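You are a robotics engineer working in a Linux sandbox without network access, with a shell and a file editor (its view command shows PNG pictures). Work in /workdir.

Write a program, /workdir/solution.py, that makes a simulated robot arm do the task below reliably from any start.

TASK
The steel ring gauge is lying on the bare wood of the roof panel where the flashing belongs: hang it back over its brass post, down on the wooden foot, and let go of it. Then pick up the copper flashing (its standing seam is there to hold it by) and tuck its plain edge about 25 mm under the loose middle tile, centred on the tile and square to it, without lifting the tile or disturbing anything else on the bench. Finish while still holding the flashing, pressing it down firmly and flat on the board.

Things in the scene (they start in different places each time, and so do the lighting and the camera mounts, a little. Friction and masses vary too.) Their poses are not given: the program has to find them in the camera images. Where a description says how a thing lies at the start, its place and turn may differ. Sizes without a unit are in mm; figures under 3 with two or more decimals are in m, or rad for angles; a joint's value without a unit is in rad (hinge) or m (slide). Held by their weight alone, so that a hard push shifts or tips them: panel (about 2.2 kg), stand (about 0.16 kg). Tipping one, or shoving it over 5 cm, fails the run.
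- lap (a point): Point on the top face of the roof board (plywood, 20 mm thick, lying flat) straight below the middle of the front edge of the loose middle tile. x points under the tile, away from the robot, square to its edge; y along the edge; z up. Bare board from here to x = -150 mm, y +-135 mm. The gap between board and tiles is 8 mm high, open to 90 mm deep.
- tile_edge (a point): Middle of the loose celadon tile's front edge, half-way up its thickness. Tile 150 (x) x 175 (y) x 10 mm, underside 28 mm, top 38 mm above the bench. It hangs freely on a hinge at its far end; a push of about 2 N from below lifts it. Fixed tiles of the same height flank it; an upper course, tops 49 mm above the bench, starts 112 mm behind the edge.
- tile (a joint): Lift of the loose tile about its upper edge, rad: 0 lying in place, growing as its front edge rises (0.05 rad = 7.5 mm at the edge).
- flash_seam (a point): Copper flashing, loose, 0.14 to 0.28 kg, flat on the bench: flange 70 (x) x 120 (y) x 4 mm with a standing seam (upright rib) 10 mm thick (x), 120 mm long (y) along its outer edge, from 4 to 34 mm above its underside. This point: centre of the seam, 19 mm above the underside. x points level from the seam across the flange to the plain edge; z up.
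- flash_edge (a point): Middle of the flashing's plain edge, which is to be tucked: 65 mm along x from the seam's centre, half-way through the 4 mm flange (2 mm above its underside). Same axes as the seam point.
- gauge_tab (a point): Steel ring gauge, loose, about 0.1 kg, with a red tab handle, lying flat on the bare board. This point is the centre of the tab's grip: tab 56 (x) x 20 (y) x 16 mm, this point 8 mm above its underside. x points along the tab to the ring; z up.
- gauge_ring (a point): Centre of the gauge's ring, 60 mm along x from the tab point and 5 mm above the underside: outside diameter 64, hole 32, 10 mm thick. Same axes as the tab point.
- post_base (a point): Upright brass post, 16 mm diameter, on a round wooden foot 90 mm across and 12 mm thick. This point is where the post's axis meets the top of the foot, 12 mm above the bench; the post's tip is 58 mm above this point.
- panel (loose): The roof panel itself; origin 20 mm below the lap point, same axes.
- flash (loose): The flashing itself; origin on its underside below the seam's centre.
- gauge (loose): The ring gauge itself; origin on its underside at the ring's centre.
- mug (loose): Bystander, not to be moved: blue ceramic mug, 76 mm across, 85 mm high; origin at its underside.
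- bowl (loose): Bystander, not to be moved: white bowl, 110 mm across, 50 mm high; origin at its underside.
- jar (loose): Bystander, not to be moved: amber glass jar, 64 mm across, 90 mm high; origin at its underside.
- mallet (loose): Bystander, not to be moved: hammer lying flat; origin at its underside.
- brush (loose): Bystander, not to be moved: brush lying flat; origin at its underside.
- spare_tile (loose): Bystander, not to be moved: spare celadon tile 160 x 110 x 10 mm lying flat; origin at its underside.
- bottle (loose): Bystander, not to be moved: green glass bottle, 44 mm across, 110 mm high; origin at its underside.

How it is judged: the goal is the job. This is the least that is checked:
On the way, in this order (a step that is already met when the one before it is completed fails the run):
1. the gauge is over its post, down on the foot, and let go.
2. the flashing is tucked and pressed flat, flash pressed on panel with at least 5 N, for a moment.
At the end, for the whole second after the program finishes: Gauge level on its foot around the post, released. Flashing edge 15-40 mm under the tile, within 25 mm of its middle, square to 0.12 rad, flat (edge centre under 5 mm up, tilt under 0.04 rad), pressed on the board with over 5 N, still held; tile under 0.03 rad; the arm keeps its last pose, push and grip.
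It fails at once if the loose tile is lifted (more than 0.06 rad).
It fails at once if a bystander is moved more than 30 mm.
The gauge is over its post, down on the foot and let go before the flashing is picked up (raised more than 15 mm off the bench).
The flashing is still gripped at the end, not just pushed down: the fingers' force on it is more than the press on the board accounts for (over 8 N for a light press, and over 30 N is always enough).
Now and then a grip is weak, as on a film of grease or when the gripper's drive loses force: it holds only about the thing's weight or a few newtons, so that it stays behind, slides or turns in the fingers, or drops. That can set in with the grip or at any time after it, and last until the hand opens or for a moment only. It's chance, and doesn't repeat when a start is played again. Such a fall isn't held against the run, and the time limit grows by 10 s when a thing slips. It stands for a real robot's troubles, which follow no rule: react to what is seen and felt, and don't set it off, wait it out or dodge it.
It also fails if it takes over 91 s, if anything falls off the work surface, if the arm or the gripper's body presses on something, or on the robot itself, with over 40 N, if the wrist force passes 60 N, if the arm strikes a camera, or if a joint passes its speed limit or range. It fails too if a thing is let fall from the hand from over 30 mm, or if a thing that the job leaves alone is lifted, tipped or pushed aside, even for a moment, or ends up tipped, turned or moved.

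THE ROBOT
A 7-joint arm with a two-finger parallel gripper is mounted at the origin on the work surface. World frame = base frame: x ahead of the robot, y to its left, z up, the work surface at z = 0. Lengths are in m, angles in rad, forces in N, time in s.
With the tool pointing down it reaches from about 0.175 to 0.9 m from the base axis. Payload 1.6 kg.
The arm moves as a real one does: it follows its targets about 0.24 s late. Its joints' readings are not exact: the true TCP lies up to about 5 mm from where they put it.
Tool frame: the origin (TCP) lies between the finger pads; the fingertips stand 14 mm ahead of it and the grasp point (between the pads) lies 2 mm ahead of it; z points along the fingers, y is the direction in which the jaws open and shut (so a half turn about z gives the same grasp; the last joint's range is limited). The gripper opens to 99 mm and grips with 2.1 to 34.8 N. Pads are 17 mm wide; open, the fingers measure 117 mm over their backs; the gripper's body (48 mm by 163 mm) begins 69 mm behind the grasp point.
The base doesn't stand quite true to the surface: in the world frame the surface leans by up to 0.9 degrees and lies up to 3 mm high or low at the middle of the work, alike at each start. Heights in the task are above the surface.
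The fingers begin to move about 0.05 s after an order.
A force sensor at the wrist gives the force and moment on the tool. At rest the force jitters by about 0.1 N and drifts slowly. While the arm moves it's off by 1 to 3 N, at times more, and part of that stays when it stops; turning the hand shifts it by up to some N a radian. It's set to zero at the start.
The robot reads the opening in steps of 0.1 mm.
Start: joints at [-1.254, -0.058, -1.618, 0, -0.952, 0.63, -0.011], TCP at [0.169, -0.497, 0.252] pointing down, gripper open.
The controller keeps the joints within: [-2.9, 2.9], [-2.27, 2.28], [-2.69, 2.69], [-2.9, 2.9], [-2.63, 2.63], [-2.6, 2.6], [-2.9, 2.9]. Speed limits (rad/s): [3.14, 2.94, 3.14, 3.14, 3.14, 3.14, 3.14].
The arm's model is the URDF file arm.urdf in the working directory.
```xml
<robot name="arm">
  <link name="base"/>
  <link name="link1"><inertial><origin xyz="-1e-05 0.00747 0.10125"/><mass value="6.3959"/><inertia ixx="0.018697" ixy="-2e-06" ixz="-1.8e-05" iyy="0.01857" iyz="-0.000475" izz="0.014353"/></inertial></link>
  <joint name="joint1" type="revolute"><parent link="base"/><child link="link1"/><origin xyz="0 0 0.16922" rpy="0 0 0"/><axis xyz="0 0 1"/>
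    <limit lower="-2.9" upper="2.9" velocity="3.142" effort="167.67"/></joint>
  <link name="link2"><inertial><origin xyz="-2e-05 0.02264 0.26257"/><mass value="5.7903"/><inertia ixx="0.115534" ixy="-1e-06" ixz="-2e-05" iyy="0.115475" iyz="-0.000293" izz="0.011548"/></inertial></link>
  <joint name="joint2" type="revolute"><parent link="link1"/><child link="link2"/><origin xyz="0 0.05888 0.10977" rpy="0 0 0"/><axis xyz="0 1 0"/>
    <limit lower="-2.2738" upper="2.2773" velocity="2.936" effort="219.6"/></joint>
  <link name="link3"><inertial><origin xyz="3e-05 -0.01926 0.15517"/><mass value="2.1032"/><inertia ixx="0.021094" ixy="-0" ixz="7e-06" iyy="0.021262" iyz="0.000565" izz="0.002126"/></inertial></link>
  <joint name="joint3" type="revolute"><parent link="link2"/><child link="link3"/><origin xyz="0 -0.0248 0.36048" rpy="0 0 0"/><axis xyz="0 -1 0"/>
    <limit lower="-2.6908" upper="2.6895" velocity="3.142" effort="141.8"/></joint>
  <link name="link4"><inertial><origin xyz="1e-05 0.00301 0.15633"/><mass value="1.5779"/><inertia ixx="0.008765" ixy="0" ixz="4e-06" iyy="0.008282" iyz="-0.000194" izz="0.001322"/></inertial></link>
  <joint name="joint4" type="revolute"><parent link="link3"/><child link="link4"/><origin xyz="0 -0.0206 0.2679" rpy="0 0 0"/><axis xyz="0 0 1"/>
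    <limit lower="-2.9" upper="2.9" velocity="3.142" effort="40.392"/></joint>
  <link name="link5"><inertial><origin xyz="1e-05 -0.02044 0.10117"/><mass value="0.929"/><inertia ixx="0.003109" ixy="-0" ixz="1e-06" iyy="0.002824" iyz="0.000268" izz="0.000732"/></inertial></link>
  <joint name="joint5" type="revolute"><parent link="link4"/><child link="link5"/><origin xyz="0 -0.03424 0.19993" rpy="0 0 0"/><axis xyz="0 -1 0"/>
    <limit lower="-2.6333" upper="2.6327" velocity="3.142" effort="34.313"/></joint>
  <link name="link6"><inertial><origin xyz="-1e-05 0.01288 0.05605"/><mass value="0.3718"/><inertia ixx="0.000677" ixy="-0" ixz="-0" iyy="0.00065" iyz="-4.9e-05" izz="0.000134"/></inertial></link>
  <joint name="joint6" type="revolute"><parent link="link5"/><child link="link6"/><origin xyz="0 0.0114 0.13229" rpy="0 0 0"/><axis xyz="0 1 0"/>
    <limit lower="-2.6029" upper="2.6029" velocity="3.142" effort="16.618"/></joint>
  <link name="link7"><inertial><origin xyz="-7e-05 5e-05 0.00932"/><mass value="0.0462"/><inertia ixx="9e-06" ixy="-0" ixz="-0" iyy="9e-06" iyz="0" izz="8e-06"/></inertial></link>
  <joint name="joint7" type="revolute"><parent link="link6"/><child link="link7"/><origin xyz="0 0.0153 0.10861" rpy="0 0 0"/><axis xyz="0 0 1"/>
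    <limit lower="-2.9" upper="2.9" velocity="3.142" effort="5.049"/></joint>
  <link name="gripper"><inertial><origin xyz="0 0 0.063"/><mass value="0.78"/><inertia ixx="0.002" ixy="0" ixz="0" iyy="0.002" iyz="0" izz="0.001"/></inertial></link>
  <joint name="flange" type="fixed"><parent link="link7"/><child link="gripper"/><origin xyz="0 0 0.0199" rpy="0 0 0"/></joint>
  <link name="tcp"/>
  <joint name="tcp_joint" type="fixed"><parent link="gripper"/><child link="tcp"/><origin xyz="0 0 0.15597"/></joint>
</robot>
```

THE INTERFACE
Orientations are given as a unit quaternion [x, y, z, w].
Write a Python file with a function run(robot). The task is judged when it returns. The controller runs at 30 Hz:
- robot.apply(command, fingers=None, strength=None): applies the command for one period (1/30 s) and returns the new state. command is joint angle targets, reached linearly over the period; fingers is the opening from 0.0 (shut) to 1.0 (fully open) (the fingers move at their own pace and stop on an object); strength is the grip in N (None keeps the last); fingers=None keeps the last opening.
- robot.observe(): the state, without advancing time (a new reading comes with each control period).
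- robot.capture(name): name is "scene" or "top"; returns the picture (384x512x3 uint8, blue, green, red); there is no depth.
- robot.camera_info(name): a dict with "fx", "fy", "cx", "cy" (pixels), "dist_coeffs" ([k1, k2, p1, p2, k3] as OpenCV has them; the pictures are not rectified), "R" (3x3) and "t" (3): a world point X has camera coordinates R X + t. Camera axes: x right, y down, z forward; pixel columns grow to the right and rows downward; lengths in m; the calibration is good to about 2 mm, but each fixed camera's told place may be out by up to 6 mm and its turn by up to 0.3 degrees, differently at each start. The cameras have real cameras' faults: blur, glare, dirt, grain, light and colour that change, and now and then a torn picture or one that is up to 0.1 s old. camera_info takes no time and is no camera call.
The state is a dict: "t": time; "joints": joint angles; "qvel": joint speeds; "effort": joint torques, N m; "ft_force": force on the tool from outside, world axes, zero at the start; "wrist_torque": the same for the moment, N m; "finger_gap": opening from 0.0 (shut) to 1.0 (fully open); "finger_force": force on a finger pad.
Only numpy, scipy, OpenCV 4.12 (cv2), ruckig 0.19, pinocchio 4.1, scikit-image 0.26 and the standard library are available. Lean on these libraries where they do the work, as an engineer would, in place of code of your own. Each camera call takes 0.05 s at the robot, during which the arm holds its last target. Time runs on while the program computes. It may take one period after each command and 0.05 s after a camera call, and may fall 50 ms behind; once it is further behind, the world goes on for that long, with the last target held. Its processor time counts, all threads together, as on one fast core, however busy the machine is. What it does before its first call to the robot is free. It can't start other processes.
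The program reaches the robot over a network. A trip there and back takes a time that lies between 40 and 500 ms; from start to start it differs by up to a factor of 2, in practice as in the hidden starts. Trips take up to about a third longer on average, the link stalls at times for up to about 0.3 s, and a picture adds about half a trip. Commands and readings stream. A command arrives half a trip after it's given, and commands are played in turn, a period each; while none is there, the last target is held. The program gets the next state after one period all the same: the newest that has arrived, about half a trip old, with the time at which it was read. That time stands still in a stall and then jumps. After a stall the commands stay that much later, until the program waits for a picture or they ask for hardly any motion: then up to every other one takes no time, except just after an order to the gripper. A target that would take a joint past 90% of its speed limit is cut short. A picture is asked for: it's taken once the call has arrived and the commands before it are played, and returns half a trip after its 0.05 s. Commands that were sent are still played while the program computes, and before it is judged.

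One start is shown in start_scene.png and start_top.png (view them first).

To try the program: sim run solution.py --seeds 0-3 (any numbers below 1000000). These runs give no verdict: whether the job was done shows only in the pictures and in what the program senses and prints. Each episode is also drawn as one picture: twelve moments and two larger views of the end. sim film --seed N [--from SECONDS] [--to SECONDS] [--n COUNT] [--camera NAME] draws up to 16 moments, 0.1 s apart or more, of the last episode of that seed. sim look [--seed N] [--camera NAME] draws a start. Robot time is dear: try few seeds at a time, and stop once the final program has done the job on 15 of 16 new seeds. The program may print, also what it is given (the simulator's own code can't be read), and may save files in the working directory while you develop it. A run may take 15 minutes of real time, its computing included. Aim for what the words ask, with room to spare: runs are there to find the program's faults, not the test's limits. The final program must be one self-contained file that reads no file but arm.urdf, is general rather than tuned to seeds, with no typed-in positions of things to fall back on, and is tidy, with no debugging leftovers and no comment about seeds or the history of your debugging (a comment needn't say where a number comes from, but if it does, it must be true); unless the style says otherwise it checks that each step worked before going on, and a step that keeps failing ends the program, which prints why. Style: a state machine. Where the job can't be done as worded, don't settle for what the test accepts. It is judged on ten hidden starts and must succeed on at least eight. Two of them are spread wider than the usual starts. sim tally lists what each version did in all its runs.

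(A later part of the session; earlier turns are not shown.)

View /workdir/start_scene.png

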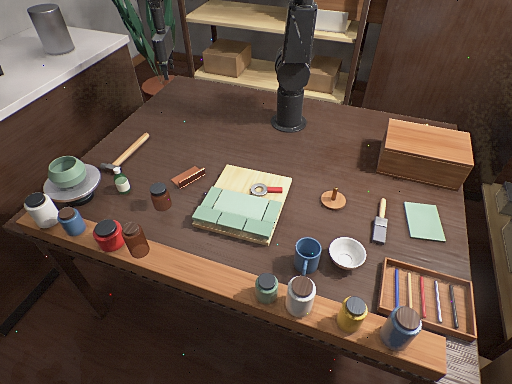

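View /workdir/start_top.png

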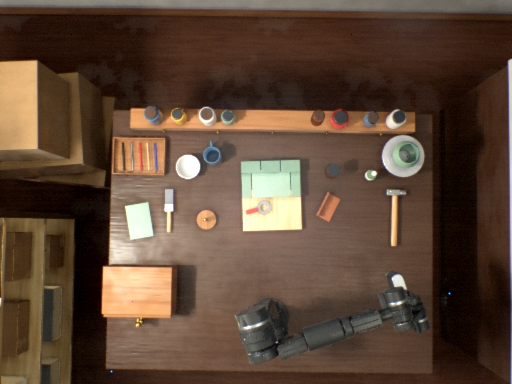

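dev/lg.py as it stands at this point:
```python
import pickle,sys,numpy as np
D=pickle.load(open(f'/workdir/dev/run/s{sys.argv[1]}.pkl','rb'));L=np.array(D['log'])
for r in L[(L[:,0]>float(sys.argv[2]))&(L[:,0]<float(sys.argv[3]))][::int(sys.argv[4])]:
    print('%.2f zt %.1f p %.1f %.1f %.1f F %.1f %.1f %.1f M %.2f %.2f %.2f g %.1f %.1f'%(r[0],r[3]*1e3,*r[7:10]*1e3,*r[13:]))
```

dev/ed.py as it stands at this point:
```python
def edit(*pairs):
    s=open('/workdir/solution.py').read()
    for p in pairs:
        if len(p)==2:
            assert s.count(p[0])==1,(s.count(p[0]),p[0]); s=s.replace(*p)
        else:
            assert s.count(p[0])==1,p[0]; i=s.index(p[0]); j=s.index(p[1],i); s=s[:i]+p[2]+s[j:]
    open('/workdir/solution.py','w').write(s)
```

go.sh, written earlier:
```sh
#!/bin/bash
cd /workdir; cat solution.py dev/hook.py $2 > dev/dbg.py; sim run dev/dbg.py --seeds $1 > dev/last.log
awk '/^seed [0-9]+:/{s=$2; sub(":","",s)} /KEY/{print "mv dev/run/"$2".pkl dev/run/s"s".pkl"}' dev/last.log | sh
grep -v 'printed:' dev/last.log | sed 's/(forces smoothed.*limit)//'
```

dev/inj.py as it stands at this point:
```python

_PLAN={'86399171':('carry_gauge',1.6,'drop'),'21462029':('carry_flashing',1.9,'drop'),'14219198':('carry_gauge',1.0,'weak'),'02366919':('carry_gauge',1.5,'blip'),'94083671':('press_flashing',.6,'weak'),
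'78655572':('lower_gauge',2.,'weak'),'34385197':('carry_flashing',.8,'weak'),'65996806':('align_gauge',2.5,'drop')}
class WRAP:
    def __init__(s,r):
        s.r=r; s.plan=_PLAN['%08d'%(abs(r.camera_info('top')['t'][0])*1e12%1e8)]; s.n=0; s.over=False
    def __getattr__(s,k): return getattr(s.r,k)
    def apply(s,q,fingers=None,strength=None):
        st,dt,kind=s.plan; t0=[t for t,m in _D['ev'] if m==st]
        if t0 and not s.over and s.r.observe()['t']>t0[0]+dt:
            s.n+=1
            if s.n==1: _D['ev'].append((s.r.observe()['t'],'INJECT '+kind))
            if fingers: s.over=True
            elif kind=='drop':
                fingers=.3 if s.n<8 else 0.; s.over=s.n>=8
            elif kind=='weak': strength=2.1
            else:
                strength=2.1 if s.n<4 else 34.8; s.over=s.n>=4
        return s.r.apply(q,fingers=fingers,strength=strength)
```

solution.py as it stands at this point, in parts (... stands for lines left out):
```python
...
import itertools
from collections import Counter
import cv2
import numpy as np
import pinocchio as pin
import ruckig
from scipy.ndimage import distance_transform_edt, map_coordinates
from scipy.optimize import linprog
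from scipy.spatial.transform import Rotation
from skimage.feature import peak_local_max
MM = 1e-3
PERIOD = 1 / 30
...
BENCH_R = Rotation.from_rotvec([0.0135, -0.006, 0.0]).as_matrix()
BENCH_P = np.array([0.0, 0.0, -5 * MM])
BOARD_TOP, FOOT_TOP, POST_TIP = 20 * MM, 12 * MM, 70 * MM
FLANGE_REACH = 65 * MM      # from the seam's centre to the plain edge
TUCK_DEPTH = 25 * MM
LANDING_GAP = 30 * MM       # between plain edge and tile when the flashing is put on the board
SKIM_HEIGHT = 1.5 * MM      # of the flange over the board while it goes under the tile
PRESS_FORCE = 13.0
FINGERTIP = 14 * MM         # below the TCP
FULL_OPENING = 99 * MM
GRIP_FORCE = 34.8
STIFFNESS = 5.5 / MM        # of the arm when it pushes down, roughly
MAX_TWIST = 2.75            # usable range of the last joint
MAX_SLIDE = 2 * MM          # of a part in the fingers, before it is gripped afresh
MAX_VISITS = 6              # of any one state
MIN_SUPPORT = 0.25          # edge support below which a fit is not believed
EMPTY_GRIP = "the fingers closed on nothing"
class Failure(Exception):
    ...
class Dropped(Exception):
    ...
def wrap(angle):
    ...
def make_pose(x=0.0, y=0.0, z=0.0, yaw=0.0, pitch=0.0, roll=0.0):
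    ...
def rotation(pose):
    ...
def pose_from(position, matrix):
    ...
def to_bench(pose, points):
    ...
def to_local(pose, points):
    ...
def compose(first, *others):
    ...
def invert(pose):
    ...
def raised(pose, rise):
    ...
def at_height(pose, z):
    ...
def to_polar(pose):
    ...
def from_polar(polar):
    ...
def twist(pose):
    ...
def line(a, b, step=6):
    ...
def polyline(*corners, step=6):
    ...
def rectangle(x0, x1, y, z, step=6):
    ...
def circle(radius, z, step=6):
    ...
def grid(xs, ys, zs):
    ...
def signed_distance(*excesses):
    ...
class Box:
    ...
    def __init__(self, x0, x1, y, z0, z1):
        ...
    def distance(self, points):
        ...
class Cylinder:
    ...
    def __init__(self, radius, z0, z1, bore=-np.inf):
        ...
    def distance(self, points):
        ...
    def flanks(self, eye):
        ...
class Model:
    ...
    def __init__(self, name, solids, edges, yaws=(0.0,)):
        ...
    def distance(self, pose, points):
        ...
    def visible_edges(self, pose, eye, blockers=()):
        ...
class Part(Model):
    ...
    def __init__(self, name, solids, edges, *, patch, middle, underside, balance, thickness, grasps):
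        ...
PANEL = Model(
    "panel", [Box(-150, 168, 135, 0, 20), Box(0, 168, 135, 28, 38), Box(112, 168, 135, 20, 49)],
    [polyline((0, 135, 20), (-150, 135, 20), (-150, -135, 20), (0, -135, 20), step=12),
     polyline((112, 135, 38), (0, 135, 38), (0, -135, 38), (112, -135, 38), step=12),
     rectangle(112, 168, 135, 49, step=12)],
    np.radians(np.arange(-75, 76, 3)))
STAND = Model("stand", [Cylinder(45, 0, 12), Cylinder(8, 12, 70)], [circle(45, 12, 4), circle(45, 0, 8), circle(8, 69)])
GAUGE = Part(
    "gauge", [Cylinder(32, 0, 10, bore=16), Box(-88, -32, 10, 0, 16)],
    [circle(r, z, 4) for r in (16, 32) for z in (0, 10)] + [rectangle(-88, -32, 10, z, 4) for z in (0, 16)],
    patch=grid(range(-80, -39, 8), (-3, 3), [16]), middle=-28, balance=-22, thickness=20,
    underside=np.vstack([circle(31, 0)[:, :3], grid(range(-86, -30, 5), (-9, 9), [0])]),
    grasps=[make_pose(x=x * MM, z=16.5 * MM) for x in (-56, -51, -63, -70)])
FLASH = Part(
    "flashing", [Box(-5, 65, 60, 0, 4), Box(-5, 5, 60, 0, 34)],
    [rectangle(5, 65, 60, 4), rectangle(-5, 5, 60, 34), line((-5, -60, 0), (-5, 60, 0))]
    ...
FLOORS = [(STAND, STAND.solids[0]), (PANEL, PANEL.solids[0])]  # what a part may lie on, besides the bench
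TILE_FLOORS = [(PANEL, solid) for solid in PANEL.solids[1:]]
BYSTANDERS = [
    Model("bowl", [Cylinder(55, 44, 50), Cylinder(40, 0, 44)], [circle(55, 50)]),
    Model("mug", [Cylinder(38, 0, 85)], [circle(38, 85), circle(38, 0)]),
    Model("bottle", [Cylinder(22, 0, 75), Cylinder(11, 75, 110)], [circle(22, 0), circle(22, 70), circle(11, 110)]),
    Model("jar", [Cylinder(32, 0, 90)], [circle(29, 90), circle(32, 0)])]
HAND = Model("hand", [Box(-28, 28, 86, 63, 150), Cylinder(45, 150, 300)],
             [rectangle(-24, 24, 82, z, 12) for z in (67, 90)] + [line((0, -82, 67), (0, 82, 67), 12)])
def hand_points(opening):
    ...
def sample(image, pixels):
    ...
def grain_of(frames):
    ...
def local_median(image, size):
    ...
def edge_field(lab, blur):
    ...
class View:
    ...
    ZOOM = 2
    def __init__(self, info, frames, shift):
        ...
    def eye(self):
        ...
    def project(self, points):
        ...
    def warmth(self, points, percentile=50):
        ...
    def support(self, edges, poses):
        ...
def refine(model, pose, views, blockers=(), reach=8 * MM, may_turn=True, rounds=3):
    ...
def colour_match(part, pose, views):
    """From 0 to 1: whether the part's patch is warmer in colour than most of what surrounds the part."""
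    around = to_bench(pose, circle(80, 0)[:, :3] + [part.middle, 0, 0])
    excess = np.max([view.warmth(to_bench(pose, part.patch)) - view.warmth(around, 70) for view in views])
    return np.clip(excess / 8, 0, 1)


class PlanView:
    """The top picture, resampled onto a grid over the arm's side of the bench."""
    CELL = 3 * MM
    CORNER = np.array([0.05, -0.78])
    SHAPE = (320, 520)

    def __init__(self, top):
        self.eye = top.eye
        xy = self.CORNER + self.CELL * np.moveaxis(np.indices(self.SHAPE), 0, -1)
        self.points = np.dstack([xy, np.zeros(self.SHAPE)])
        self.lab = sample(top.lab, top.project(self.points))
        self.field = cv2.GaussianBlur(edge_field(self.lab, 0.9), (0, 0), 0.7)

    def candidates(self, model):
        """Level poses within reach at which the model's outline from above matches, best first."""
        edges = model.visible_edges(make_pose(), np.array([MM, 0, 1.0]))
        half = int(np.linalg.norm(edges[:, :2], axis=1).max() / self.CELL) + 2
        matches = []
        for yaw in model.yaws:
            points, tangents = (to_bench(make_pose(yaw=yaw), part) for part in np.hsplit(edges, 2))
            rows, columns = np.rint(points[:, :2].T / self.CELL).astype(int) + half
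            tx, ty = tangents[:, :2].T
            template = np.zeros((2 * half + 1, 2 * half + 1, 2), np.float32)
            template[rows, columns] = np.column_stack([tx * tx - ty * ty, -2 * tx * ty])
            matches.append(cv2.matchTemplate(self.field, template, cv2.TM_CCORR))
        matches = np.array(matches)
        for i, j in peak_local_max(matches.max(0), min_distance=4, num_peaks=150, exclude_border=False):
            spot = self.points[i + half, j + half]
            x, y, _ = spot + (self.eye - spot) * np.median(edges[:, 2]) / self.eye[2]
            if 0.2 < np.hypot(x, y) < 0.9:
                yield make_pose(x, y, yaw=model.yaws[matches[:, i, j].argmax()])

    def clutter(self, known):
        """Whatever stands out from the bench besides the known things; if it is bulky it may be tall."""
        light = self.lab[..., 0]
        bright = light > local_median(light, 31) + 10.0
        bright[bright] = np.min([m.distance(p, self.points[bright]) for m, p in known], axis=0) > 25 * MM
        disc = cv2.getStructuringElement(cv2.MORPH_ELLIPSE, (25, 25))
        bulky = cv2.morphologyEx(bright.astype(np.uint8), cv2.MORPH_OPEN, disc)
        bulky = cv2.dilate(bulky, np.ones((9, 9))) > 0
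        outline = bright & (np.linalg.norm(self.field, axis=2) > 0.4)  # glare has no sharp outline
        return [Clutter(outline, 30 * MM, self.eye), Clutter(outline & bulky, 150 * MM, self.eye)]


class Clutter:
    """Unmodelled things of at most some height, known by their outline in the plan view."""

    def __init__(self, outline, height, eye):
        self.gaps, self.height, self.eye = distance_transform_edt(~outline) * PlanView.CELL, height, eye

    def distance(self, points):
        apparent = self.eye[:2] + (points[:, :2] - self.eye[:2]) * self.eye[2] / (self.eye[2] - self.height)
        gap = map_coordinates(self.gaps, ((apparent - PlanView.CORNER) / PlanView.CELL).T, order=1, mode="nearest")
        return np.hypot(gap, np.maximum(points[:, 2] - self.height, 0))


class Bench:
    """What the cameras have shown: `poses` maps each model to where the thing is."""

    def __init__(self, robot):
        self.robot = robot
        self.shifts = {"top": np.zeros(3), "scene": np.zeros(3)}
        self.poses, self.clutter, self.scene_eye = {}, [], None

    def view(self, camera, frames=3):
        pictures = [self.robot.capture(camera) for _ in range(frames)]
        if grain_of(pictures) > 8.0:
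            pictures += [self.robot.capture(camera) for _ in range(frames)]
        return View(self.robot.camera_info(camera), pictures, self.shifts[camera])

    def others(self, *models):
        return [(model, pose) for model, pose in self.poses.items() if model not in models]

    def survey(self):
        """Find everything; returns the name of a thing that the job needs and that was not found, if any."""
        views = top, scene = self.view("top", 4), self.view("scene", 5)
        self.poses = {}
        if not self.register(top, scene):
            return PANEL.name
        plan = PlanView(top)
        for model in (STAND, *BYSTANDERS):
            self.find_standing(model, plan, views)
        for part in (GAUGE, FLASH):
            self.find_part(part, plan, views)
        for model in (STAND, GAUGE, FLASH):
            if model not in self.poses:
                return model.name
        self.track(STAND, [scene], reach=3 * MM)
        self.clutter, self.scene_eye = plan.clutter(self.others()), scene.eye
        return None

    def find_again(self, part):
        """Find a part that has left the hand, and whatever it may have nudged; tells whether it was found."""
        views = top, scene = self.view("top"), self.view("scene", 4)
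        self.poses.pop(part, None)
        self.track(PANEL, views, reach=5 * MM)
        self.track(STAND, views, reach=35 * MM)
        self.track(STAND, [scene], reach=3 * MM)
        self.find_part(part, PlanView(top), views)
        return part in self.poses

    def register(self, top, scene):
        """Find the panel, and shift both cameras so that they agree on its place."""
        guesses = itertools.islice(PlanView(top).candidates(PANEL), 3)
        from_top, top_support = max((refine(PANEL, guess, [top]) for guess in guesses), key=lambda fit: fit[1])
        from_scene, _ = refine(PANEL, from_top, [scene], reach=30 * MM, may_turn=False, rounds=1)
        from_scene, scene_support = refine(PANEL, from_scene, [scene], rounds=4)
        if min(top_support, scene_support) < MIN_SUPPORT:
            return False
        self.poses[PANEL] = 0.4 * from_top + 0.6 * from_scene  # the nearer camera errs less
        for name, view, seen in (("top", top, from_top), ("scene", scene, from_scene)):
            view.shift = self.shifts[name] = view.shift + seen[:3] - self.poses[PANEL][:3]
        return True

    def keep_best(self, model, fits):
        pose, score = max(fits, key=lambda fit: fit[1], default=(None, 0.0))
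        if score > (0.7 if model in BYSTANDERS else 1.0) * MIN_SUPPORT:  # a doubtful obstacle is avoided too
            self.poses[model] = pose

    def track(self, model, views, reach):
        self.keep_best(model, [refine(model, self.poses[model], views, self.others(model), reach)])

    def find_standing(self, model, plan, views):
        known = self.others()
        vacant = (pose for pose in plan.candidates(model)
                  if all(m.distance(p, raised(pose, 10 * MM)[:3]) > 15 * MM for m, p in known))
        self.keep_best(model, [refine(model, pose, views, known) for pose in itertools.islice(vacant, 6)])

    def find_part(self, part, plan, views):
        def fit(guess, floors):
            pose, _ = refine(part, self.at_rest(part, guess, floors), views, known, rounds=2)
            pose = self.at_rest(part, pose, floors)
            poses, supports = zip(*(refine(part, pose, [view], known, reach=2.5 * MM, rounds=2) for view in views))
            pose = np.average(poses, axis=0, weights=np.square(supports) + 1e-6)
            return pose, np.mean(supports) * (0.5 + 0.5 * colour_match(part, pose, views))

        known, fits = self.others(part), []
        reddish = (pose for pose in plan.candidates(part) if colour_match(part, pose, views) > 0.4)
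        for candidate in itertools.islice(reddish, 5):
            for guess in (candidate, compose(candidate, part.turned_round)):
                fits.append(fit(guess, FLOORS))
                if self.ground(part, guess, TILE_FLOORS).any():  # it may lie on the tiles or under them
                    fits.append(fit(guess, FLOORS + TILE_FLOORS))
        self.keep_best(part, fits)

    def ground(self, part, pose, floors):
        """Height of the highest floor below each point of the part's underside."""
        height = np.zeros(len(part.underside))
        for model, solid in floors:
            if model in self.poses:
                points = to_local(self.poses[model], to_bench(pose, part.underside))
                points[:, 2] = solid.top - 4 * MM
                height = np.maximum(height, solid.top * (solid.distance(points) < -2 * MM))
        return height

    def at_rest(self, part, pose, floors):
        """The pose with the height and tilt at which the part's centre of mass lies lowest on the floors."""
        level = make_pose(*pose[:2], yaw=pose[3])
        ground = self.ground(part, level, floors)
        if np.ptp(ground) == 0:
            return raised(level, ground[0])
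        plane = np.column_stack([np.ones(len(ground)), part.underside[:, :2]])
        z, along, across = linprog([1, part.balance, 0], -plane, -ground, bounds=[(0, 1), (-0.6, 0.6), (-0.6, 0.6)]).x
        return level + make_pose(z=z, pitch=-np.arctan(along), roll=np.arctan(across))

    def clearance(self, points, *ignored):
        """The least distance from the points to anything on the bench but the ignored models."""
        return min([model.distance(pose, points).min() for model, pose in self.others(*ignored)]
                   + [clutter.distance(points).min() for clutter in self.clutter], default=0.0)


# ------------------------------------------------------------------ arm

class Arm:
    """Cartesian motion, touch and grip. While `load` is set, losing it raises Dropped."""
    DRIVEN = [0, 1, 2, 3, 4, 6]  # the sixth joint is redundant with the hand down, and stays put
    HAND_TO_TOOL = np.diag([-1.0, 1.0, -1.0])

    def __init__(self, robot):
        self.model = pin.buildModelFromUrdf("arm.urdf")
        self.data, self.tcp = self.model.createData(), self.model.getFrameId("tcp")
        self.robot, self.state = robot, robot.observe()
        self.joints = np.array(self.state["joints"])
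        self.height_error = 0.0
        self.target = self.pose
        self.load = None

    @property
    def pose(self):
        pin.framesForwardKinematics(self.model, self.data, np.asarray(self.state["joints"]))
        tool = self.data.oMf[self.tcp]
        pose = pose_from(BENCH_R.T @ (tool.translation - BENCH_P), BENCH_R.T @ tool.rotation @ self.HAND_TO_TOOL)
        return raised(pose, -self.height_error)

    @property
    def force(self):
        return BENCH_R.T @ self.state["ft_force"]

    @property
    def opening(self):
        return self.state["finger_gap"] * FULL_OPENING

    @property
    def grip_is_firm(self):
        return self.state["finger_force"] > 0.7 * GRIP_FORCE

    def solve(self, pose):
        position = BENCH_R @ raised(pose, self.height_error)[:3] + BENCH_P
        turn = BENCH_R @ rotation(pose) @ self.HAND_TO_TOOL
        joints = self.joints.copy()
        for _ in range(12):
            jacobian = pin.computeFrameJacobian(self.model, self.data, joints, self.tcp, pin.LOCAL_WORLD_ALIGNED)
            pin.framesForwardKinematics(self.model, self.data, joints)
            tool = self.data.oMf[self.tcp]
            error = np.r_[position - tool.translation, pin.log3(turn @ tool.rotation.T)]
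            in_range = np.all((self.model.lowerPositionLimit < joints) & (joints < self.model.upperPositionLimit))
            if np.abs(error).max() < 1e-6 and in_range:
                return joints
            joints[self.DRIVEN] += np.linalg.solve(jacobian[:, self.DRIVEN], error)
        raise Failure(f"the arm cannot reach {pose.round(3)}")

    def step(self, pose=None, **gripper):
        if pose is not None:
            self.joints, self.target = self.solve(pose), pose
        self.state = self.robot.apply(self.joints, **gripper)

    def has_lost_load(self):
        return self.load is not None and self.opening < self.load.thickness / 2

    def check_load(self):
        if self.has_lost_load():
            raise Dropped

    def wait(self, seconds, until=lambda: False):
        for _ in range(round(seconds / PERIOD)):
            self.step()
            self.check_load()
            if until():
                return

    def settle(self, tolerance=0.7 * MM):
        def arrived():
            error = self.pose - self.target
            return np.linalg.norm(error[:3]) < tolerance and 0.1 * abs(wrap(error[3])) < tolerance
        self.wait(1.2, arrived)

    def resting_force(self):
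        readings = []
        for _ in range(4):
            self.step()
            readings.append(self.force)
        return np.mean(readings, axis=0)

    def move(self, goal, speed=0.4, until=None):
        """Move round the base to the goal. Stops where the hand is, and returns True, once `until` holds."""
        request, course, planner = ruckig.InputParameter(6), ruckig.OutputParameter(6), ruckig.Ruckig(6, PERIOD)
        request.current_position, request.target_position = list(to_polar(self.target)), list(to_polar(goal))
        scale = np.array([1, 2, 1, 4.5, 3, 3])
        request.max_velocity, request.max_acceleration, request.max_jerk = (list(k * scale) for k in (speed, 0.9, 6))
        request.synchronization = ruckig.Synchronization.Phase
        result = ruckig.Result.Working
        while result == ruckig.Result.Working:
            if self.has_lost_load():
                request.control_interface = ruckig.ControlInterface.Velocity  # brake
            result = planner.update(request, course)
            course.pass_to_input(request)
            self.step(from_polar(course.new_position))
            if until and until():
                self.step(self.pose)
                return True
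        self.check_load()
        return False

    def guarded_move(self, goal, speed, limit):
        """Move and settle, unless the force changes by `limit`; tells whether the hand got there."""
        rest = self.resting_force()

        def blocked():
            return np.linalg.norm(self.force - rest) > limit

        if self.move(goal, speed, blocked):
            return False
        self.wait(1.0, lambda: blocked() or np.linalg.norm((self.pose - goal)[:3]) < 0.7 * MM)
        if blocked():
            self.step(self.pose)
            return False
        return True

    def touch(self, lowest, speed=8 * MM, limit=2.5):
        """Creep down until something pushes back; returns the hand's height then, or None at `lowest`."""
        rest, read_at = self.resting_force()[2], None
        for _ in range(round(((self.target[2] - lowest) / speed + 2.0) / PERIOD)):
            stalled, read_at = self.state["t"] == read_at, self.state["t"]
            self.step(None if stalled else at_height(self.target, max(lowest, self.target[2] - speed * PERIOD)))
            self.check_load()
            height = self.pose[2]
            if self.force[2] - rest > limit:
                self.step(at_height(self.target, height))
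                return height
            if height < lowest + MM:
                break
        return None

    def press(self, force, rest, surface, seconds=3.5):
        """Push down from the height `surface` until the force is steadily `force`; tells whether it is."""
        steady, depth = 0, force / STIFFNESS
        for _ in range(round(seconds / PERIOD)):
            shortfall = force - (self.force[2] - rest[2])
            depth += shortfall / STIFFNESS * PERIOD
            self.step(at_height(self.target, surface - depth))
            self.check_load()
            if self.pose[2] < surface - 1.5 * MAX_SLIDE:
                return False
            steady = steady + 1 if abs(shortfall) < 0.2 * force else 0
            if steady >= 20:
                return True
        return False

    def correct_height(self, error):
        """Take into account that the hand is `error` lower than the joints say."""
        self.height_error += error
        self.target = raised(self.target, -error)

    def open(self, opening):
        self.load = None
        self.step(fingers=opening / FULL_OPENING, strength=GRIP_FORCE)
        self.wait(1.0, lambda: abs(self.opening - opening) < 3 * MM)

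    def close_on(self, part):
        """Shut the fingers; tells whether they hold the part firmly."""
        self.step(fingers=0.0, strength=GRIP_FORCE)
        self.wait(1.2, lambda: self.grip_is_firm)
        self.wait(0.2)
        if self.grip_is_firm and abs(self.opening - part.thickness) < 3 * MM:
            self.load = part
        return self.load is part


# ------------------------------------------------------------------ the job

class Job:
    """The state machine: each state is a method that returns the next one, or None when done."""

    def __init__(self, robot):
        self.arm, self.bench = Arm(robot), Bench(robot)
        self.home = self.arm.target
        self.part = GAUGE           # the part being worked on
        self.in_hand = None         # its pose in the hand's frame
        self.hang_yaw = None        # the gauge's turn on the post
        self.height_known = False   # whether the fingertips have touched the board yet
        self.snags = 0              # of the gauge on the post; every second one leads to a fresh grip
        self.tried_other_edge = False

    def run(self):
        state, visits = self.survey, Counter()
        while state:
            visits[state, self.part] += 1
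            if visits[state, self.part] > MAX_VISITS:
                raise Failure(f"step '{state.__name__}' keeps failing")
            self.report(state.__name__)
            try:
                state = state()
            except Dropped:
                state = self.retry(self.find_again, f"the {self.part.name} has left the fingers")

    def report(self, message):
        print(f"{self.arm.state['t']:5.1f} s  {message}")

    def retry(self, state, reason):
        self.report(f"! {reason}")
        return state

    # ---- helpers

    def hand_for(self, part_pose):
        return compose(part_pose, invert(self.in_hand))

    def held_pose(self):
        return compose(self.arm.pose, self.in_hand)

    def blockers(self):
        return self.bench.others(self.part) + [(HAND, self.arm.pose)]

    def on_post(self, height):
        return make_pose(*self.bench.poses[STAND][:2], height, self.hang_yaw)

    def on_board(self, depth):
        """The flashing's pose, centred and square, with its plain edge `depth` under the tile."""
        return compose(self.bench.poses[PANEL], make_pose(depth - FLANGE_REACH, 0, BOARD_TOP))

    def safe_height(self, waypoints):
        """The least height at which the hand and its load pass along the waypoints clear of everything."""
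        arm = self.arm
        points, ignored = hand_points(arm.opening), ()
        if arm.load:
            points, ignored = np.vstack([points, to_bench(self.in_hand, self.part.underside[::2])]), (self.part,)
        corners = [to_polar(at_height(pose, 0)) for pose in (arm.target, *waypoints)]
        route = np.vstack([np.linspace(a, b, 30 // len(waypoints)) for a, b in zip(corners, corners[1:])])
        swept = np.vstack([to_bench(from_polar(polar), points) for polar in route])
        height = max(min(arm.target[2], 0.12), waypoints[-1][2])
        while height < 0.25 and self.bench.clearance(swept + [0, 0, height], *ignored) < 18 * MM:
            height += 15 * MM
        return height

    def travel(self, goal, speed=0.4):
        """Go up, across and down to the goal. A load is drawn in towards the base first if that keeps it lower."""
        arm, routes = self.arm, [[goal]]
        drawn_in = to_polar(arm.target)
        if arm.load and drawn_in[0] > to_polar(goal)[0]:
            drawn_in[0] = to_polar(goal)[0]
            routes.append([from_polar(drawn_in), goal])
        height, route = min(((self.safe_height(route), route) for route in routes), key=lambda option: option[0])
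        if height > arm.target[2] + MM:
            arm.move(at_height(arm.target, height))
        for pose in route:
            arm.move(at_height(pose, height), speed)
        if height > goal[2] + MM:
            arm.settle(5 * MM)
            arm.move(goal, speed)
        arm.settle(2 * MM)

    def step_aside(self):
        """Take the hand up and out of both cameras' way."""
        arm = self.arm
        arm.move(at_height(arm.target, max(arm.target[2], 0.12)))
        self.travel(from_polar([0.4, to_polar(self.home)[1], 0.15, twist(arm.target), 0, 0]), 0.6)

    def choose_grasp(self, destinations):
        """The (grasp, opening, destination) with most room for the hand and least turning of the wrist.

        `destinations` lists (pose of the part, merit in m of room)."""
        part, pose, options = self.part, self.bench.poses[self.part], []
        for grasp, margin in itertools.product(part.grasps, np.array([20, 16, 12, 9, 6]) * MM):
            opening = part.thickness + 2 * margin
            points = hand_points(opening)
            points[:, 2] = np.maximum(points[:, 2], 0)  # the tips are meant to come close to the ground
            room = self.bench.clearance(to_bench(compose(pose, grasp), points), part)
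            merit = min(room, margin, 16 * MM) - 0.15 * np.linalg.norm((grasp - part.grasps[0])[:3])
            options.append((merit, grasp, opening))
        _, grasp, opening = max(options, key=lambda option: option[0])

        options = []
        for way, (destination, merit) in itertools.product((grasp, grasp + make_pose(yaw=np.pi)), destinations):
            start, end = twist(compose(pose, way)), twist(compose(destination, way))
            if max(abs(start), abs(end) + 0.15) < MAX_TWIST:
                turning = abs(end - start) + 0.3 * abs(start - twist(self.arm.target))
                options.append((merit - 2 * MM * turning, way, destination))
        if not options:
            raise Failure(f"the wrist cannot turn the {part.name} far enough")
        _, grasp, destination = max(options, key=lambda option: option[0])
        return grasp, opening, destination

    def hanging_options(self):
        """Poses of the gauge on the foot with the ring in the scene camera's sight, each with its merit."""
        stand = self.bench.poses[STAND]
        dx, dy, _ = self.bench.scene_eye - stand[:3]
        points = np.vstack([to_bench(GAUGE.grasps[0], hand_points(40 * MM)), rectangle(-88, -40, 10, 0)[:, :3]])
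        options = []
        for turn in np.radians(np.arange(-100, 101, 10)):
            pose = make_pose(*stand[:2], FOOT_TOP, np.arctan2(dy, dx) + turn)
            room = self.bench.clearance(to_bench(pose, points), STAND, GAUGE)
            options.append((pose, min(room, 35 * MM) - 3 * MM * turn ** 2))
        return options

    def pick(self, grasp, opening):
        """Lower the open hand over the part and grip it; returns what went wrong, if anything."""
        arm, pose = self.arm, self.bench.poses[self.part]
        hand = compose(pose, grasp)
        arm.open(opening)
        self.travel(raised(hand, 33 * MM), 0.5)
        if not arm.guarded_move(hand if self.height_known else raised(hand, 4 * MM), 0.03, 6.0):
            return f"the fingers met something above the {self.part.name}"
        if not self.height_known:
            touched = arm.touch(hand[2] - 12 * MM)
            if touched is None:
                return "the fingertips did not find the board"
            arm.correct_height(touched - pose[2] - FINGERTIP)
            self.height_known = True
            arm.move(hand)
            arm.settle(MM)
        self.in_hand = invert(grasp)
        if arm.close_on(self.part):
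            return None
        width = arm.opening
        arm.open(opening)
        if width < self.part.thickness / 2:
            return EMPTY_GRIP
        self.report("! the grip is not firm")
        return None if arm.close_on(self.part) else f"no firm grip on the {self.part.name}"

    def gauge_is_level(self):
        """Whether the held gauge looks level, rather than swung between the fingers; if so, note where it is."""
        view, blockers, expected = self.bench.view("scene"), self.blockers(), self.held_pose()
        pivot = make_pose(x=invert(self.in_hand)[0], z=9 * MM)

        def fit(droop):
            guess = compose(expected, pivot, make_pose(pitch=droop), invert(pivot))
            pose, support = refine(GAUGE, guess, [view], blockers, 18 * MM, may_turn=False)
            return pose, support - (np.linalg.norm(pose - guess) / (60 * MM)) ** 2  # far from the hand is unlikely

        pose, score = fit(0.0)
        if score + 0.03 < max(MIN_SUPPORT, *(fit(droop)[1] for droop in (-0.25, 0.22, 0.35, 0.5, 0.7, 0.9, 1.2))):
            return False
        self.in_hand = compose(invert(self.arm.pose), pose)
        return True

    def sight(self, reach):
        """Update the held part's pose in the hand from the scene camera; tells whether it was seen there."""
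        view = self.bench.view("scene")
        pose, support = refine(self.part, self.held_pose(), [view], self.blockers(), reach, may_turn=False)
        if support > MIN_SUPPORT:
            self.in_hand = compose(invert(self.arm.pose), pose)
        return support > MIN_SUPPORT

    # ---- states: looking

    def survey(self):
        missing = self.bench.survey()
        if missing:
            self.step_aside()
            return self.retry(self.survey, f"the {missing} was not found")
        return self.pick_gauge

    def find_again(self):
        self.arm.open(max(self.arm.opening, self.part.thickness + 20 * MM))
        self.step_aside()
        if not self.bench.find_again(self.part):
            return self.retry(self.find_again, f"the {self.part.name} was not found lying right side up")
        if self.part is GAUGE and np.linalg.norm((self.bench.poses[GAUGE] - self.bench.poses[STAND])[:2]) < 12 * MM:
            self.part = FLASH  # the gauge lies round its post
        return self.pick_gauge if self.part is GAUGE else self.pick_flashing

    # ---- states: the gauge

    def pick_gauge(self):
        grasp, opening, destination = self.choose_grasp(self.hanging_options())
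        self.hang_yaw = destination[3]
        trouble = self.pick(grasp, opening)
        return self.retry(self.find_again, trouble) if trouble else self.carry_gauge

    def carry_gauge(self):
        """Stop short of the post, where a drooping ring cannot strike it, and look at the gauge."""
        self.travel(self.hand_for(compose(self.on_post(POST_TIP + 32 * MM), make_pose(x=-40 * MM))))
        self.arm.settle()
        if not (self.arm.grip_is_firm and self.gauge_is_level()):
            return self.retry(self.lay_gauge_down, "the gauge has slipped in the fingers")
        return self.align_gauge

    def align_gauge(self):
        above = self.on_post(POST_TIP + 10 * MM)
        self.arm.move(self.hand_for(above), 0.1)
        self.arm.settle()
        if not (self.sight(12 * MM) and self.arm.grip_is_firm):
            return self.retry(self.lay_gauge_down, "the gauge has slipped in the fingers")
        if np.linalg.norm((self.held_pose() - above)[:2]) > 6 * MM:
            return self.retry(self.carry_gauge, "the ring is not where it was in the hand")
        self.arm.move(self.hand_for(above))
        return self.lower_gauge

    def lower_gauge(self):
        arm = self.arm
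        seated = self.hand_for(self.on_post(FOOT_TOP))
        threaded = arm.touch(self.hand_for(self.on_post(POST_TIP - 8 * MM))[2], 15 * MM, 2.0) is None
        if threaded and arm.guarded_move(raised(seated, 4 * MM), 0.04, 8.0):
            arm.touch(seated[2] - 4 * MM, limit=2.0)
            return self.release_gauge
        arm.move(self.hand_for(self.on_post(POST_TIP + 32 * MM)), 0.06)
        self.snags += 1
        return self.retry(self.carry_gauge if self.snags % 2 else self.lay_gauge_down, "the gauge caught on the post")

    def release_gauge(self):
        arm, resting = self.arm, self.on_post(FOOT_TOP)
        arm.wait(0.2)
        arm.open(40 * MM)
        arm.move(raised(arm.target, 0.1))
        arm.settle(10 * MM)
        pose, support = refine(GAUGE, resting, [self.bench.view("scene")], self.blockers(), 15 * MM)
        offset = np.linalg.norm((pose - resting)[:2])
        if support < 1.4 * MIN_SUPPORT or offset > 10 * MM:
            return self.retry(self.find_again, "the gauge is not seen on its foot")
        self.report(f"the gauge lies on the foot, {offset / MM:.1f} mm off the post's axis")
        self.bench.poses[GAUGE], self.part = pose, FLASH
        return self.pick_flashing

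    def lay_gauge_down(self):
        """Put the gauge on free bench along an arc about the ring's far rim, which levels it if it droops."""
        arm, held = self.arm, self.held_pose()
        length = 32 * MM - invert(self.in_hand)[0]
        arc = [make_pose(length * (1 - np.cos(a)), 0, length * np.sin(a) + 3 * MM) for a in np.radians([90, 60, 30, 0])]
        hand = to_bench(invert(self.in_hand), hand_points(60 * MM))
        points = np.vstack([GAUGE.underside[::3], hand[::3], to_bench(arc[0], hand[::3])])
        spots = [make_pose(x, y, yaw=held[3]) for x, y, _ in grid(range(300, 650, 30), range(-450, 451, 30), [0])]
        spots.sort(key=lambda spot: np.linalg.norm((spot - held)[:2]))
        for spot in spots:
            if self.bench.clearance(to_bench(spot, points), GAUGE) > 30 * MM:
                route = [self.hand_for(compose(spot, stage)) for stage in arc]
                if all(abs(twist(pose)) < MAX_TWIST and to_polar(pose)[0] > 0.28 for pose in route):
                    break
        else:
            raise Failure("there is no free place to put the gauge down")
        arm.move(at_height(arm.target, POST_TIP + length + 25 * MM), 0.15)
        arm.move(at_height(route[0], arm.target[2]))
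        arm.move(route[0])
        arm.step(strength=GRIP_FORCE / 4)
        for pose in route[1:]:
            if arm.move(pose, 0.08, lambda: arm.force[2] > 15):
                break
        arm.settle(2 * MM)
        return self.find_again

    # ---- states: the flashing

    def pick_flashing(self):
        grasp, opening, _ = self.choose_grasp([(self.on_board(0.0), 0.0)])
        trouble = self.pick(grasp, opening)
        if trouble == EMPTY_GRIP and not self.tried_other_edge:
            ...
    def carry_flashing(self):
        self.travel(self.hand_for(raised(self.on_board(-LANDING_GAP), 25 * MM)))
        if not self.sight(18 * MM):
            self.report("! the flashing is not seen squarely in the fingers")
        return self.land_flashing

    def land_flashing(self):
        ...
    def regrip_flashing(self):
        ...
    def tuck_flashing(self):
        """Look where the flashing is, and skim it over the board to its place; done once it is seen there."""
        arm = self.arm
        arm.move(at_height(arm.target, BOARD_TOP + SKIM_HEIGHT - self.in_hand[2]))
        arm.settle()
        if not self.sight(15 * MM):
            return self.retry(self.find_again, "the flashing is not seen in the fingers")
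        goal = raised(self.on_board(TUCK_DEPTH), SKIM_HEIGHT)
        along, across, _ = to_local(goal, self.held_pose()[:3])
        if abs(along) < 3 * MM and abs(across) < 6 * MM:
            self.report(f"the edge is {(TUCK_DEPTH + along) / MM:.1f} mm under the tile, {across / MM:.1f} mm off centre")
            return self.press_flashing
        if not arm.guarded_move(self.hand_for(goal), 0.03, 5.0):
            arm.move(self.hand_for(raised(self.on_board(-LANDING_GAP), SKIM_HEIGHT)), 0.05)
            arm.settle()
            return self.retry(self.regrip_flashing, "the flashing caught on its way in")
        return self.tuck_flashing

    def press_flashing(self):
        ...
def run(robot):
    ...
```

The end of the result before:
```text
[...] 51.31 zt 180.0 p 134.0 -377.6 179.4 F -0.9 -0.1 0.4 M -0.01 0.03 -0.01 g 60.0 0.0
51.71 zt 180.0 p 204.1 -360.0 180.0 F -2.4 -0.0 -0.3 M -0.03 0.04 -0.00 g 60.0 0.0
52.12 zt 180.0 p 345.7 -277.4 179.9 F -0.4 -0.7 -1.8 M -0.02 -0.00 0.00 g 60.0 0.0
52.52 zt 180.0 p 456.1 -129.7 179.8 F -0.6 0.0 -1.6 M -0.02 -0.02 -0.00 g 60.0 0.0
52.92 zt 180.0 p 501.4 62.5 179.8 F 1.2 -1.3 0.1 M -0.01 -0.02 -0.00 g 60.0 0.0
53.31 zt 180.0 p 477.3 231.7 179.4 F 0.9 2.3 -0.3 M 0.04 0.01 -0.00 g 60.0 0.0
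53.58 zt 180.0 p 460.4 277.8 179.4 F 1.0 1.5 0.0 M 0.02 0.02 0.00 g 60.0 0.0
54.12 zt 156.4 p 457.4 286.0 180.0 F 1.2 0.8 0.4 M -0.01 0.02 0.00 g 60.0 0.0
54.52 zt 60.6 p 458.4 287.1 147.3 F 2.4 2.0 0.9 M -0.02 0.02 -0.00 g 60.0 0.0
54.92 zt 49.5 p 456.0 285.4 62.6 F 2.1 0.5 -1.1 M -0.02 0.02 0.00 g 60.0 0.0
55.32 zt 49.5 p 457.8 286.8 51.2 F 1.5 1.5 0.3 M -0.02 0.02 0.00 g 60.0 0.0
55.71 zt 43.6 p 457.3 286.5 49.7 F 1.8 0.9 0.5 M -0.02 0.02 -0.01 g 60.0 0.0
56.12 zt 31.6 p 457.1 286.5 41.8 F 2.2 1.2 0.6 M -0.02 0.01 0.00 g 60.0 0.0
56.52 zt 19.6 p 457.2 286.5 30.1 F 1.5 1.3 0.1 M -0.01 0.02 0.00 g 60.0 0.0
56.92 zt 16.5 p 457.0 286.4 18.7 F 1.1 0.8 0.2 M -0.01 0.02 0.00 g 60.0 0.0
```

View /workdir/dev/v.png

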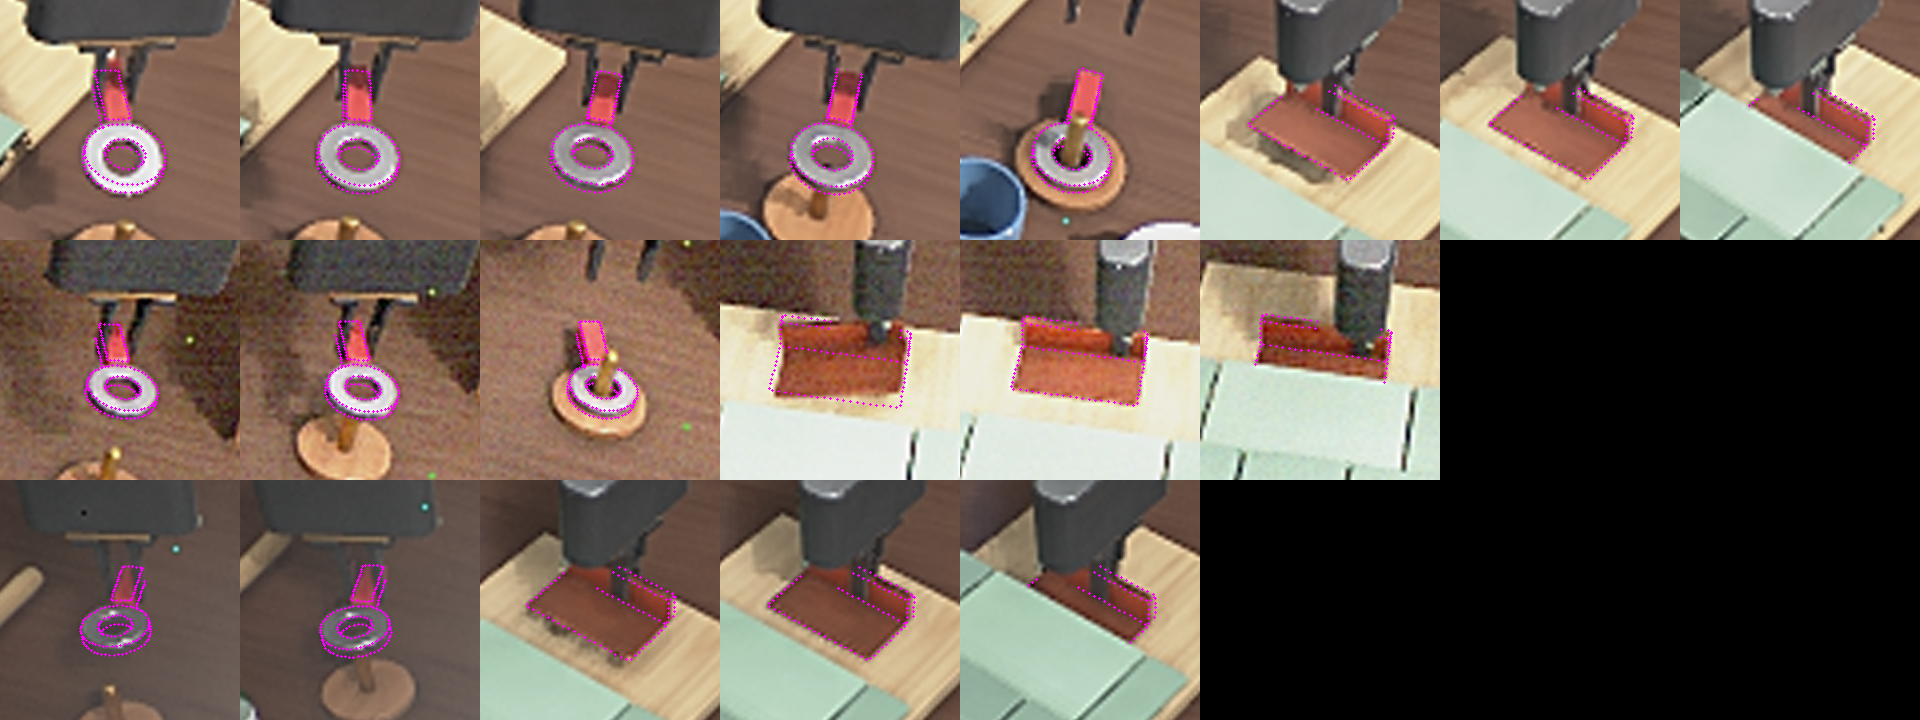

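```bash
cd /workdir/dev; python3 lg.py 14 13.4 26.5 9 | cut -c1-100; python3 - <<'E'
from ed import edit
edit(
('    def lay_gauge_down','    # ---- states: the flashing','''    def lay_gauge_down(self):
        """Put the gauge on free bench; the fingers ease off once it pushes back, so that it can swing level."""
        arm = self.arm
        spot, route = self.laying_route()
        arm.move(at_height(arm.target, route[0][2] + POST_TIP), 0.2)
        arm.move(at_height(route[0], arm.target[2]))
        arm.move(raised(route[0], 35 * MM))  # it hangs this much lower if it has slid to the end of its tab
        arm.settle(5 * MM)
        rest = arm.resting_force()[2]
        for pose, speed in zip(route, (0.03, 0.12, 0.08, 0.08)):
            if arm.move(pose, speed, lambda: arm.force[2] - rest > 5):
                arm.step(strength=GRIP_FORCE / 5)
                if arm.move(pose, speed, lambda: arm.force[2] - rest > 25):
                    break
        arm.settle(2 * MM)
        arm.open(50 * MM)
        pose, support = refine(GAUGE, spot, [self.bench.view("scene")], self.blockers(), 25 * MM)
        if support < 1.6 * MIN_SUPPORT:
            return self.retry(self.find_again, "the gauge is not seen where it was put")
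        self.bench.poses[GAUGE] = pose
        return self.pick_gauge

'''),
('    def pick(self','    def pick(self','''    def laying_route(self):
        """The nearest free spot for the gauge, and hand poses down to it on an arc about the ring's far rim."""
        held, grasp = self.held_pose(), invert(self.in_hand)
        length = 32 * MM - grasp[0]
        arc = [make_pose(length * (1 - np.cos(a)), 0, length * np.sin(a) + 3 * MM) for a in np.radians([90, 60, 30, 0])]
        hand = to_bench(grasp, hand_points(60 * MM))[::3]
        points = np.vstack([GAUGE.underside[::3], hand, to_bench(arc[0], np.vstack([hand, GAUGE.underside[::3]]))])
        spots = [make_pose(x, y, yaw=held[3]) for x, y, _ in grid(range(300, 650, 30), range(-450, 451, 30), [0])]
        for spot in sorted(spots, key=lambda spot: np.linalg.norm((spot - held)[:2])):
            if self.bench.clearance(to_bench(spot, points), GAUGE) > 30 * MM:
                route = [self.hand_for(compose(spot, stage)) for stage in arc]
                if all(abs(twist(pose)) < MAX_TWIST and to_polar(pose)[0] > 0.28 for pose in route):
                    return spot, route
        raise Failure("there is no free place to put the gauge down")

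'''),
('''        hand = to_bench(grasp, hand_points(60 * MM))[::3]
        points = np.vstack([GAUGE.underside[::3], hand, to_bench(arc[0], np.vstack([hand, GAUGE.underside[::3]]))])
''','''        body = np.vstack([GAUGE.underside, to_bench(grasp, hand_points(60 * MM))])[::3]
        points = np.vstack([to_bench(stage, body) for stage in arc] + [GAUGE.underside[::3] + [length / 2, 0, 0]])
'''),
('''        if not self.sight(18 * MM):
            self.report("! the flashing is not seen squarely in the fingers")
''',''),
('self.on_board(-LANDING_GAP), 25 * MM)))','self.on_board(-LANDING_GAP), 30 * MM)))'),
('self.sight(15 * MM)','self.sight(25 * MM)'),
)
E
sed -i "s/'86399171':('carry_gauge',1.6,'drop')/'86399171':('carry_gauge',1.0,'weak')/; s/'21462029':('carry_flashing',1.9,'drop')/'21462029':('carry_flashing',1.25,'drop')/; s/'14219198':('carry_gauge',1.0,'weak')/'14219198':('carry_gauge',1.8,'drop')/" inj.py; ./go.sh 0-2 dev/inj.py
```

```text
13.42 zt 36.5 p 455.2 40.5 36.4 F -0.2 1.5 -0.9 M -0.01 -0.01 0.02 g 19.7 34.7
13.72 zt 38.9 p 455.2 40.5 36.4 F 0.1 1.2 -0.8 M -0.01 -0.01 0.02 g 19.7 34.7
14.02 zt 87.4 p 454.5 40.5 38.1 F 0.5 1.3 -1.8 M -0.05 0.01 0.00 g 19.7 34.7
14.32 zt 118.4 p 455.8 41.0 76.2 F 1.4 1.1 -2.1 M -0.05 0.01 0.01 g 19.7 34.7
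14.62 zt 118.5 p 456.9 41.0 113.7 F 0.6 0.0 -1.1 M -0.05 0.01 0.01 g 19.7 34.8
14.93 zt 118.5 p 453.4 47.1 117.4 F -0.1 0.4 -0.1 M -0.08 -0.01 0.01 g 19.7 34.8
15.22 zt 118.5 p 437.4 94.6 118.1 F -0.3 2.5 0.1 M -0.06 0.01 0.01 g 19.7 34.8
15.53 zt 118.5 p 399.3 168.2 118.4 F 3.1 -1.2 -0.0 M -0.03 0.01 0.01 g 19.7 34.8
15.82 zt 118.5 p 345.9 234.8 118.5 F -0.4 2.0 -0.7 M -0.01 0.02 0.01 g 19.7 34.8
16.12 zt 118.5 p 293.8 279.5 118.7 F -1.2 -0.5 -0.9 M 0.00 0.07 0.01 g 19.7 34.8
16.43 zt 118.5 p 273.7 293.0 118.6 F 0.9 0.0 -1.4 M -0.01 0.06 0.02 g 19.7 34.8
18.27 zt 118.5 p 271.0 294.5 118.5 F 0.7 0.3 -0.8 M -0.02 0.04 0.02 g 19.7 34.8
18.57 zt 106.0 p 271.0 294.5 118.3 F 0.2 0.5 -1.1 M -0.02 0.06 0.02 g 19.7 34.8
18.88 zt 96.5 p 289.3 299.7 108.9 F 0.5 0.4 -1.5 M -0.02 0.03 0.01 g 19.7 34.8
19.18 zt 96.5 p 308.6 303.4 96.9 F 0.4 -0.5 -1.1 M -0.02 0.02 0.01 g 19.7 34.8
19.48 zt 96.5 p 311.8 305.0 97.3 F 0.5 0.5 -0.7 M -0.02 0.03 0.02 g 19.7 34.8
21.28 zt 96.5 p 312.0 304.9 96.5 F 0.2 0.4 -1.0 M -0.02 0.04 0.02 g 19.7 34.8
21.57 zt 93.5 p 311.7 304.6 96.7 F 0.7 0.5 -1.4 M -0.02 0.04 0.01 g 19.7 34.8
21.88 zt 89.0 p 310.8 304.5 94.5 F 0.7 0.2 -0.9 M -0.02 0.04 0.02 g 19.7 34.8
22.18 zt 84.5 p 310.6 304.4 90.0 F 0.2 0.3 -1.4 M -0.01 0.03 0.01 g 19.7 34.8
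22.48 zt 80.0 p 310.6 304.5 85.4 F 0.5 0.5 -1.0 M -0.02 0.03 0.01 g 19.7 34.8
22.78 zt 78.5 p 310.6 304.5 80.9 F 0.9 0.5 -1.2 M -0.03 0.03 0.02 g 19.7 34.8
23.08 zt 78.5 p 310.6 304.5 78.8 F 0.6 0.6 -0.8 M -0.02 0.03 0.01 g 19.7 34.8
23.37 zt 68.4 p 310.7 304.6 78.5 F 0.6 0.3 -0.3 M -0.03 0.03 0.02 g 19.7 34.8
23.68 zt 56.4 p 310.6 304.4 70.2 F 1.2 0.1 -1.3 M -0.02 0.04 0.01 g 19.7 34.8
23.98 zt 44.4 p 310.6 304.4 58.9 F 0.2 -0.1 -1.6 M -0.02 0.04 0.01 g 19.7 34.8
24.27 zt 33.0 p 310.6 304.5 47.3 F 0.7 0.4 -1.2 M -0.02 0.04 0.01 g 19.7 34.8
24.58 zt 32.5 p 310.6 304.5 35.8 F 0.1 -0.3 2.4 M 0.01 -0.11 0.00 g 19.7 34.8
24.88 zt 32.5 p 311.1 305.0 33.5 F -0.0 0.1 4.3 M 0.08 -0.20 0.02 g 19.7 34.8
25.18 zt 32.5 p 311.0 304.9 32.8 F 0.7 0.7 3.8 M 0.17 -0.31 0.03 g 19.7 34.8
25.48 zt 30.9 p 311.0 304.8 32.6 F 1.1 1.1 3.4 M 0.24 -0.41 0.04 g 19.7 34.8
25.78 zt 28.5 p 310.7 304.5 31.3 F -0.1 1.1 3.3 M 0.21 -0.28 0.05 g 19.7 34.8
26.08 zt 26.1 p 310.3 304.3 28.9 F -1.6 -0.5 10.3 M 0.03 0.03 0.03 g 19.7 34.8
26.38 zt 28.9 p 310.6 304.6 28.8 F -2.8 -2.2 18.4 M -0.30 0.34 0.01 g 19.7 34.8
seed 0: ran (68.17 s, 2.92 s of it while the program computed)
  peaks : {'wrist_N': 16.46, 'joint_speed': 0.57}
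    KEY 86399171 height_error 0.2
    0.0 survey | 0.0 pick_gauge | 13.8 carry_gauge | 14.8 INJECT weak | 16.9 ! the gauge has slipped in the fingers | 16.9 lay_gauge_down | 24.0 pick_gauge | 30.1 carry_gauge | 32.6 align_gauge | 37.2 lower_gauge | 41.8 release_gauge | 43.3 the gauge lies on the foot, 1.5 mm off the post's axis | 43.3 pick_flashing | 51.2 carry_flashing | 54.5 land_flashing | 57.4 tuck_flashing | 62.1 tuck_flashing | 62.2 the edge is 23.3 mm under the tile, -2.9 mm off centre | 62.2 press_flashing | 66.7 done: pressing with 13.4 N, gripping with 34.8 N
    g(-23.4,-0.4)0.42 g(0.6,1.9)0.42/0.34 g(1.0,-1.0)0.39 g(0.4,-1.4)0.49 f(-2.9,8.1)0.50 f(-2.1,-2.5)0.38 
seed 1: ran (59.58 s, 3.47 s of it while the program computed)
  peaks : {'wrist_N': 18.61, 'joint_speed': 0.55}
    KEY 21462029 height_error 0.3
    0.0 survey | 0.0 pick_gauge | 12.3 carry_gauge | 15.3 align_gauge | 18.6 lower_gauge | 23.2 release_gauge | 24.8 the gauge lies on the foot, 0.4 mm off the post's axis | 24.8 pick_flashing | 31.8 carry_flashing | 33.0 INJECT drop | 33.6 ! the flashing has left the fingers | 33.6 find_again | 37.4 pick_flashing | 45.9 carry_flashing | 47.7 land_flashing | 50.5 tuck_flashing | 54.1 tuck_flashing | 55.7 tuck_flashing | 55.8 the edge is 24.9 mm under the tile, -0.0 mm off centre | 55.8 press_flashing | 58.1 done: pressing with 13.6 N, gripping with 34.8 N
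    g(-10.4,4.6)0.52/0.46 g(-0.4,0.0)0.51 g(0.0,0.4)0.62 f(6.9,1.5)0.55 f(-5.0,-1.0)0.51 f(0.4,0.0)0.46 
seed 2: ran (61.93 s, 3.57 s of it while the program computed)
  peaks : {'wrist_N': 17.0, 'joint_speed': 0.57}
    KEY 14219198 height_error 0.3
    0.0 survey | 0.0 pick_gauge | 12.9 carry_gauge | 14.7 INJECT drop | 15.4 ! the gauge has left the fingers | 15.4 find_again | 18.6 pick_gauge | 26.9 carry_gauge | 29.5 align_gauge | 32.9 lower_gauge | 37.4 release_gauge | 39.3 the gauge lies on the foot, 6.4 mm off the post's axis | 39.3 pick_flashing | 46.2 carry_flashing | 50.0 land_flashing | 52.8 tuck_flashing | 56.7 tuck_flashing | 56.8 the edge is 22.8 mm under the tile, -0.3 mm off centre | 56.8 press_flashing | 60.5 done: pressing with 13.3 N, gripping with 34.7 N
    g(6.0,6.4)0.59/0.57 g(0.4,0.4)0.57 g(-5.0,-4.0)0.63 f(7.5,14.0)0.60 f(-1.9,0.0)0.43 
seed 0 drawn, picture: /workdir/pics/film_36_0.png
seed 1 drawn, picture: /workdir/pics/film_36_1.png
seed 2 drawn, picture: /workdir/pics/film_36_2.png
3 run
```

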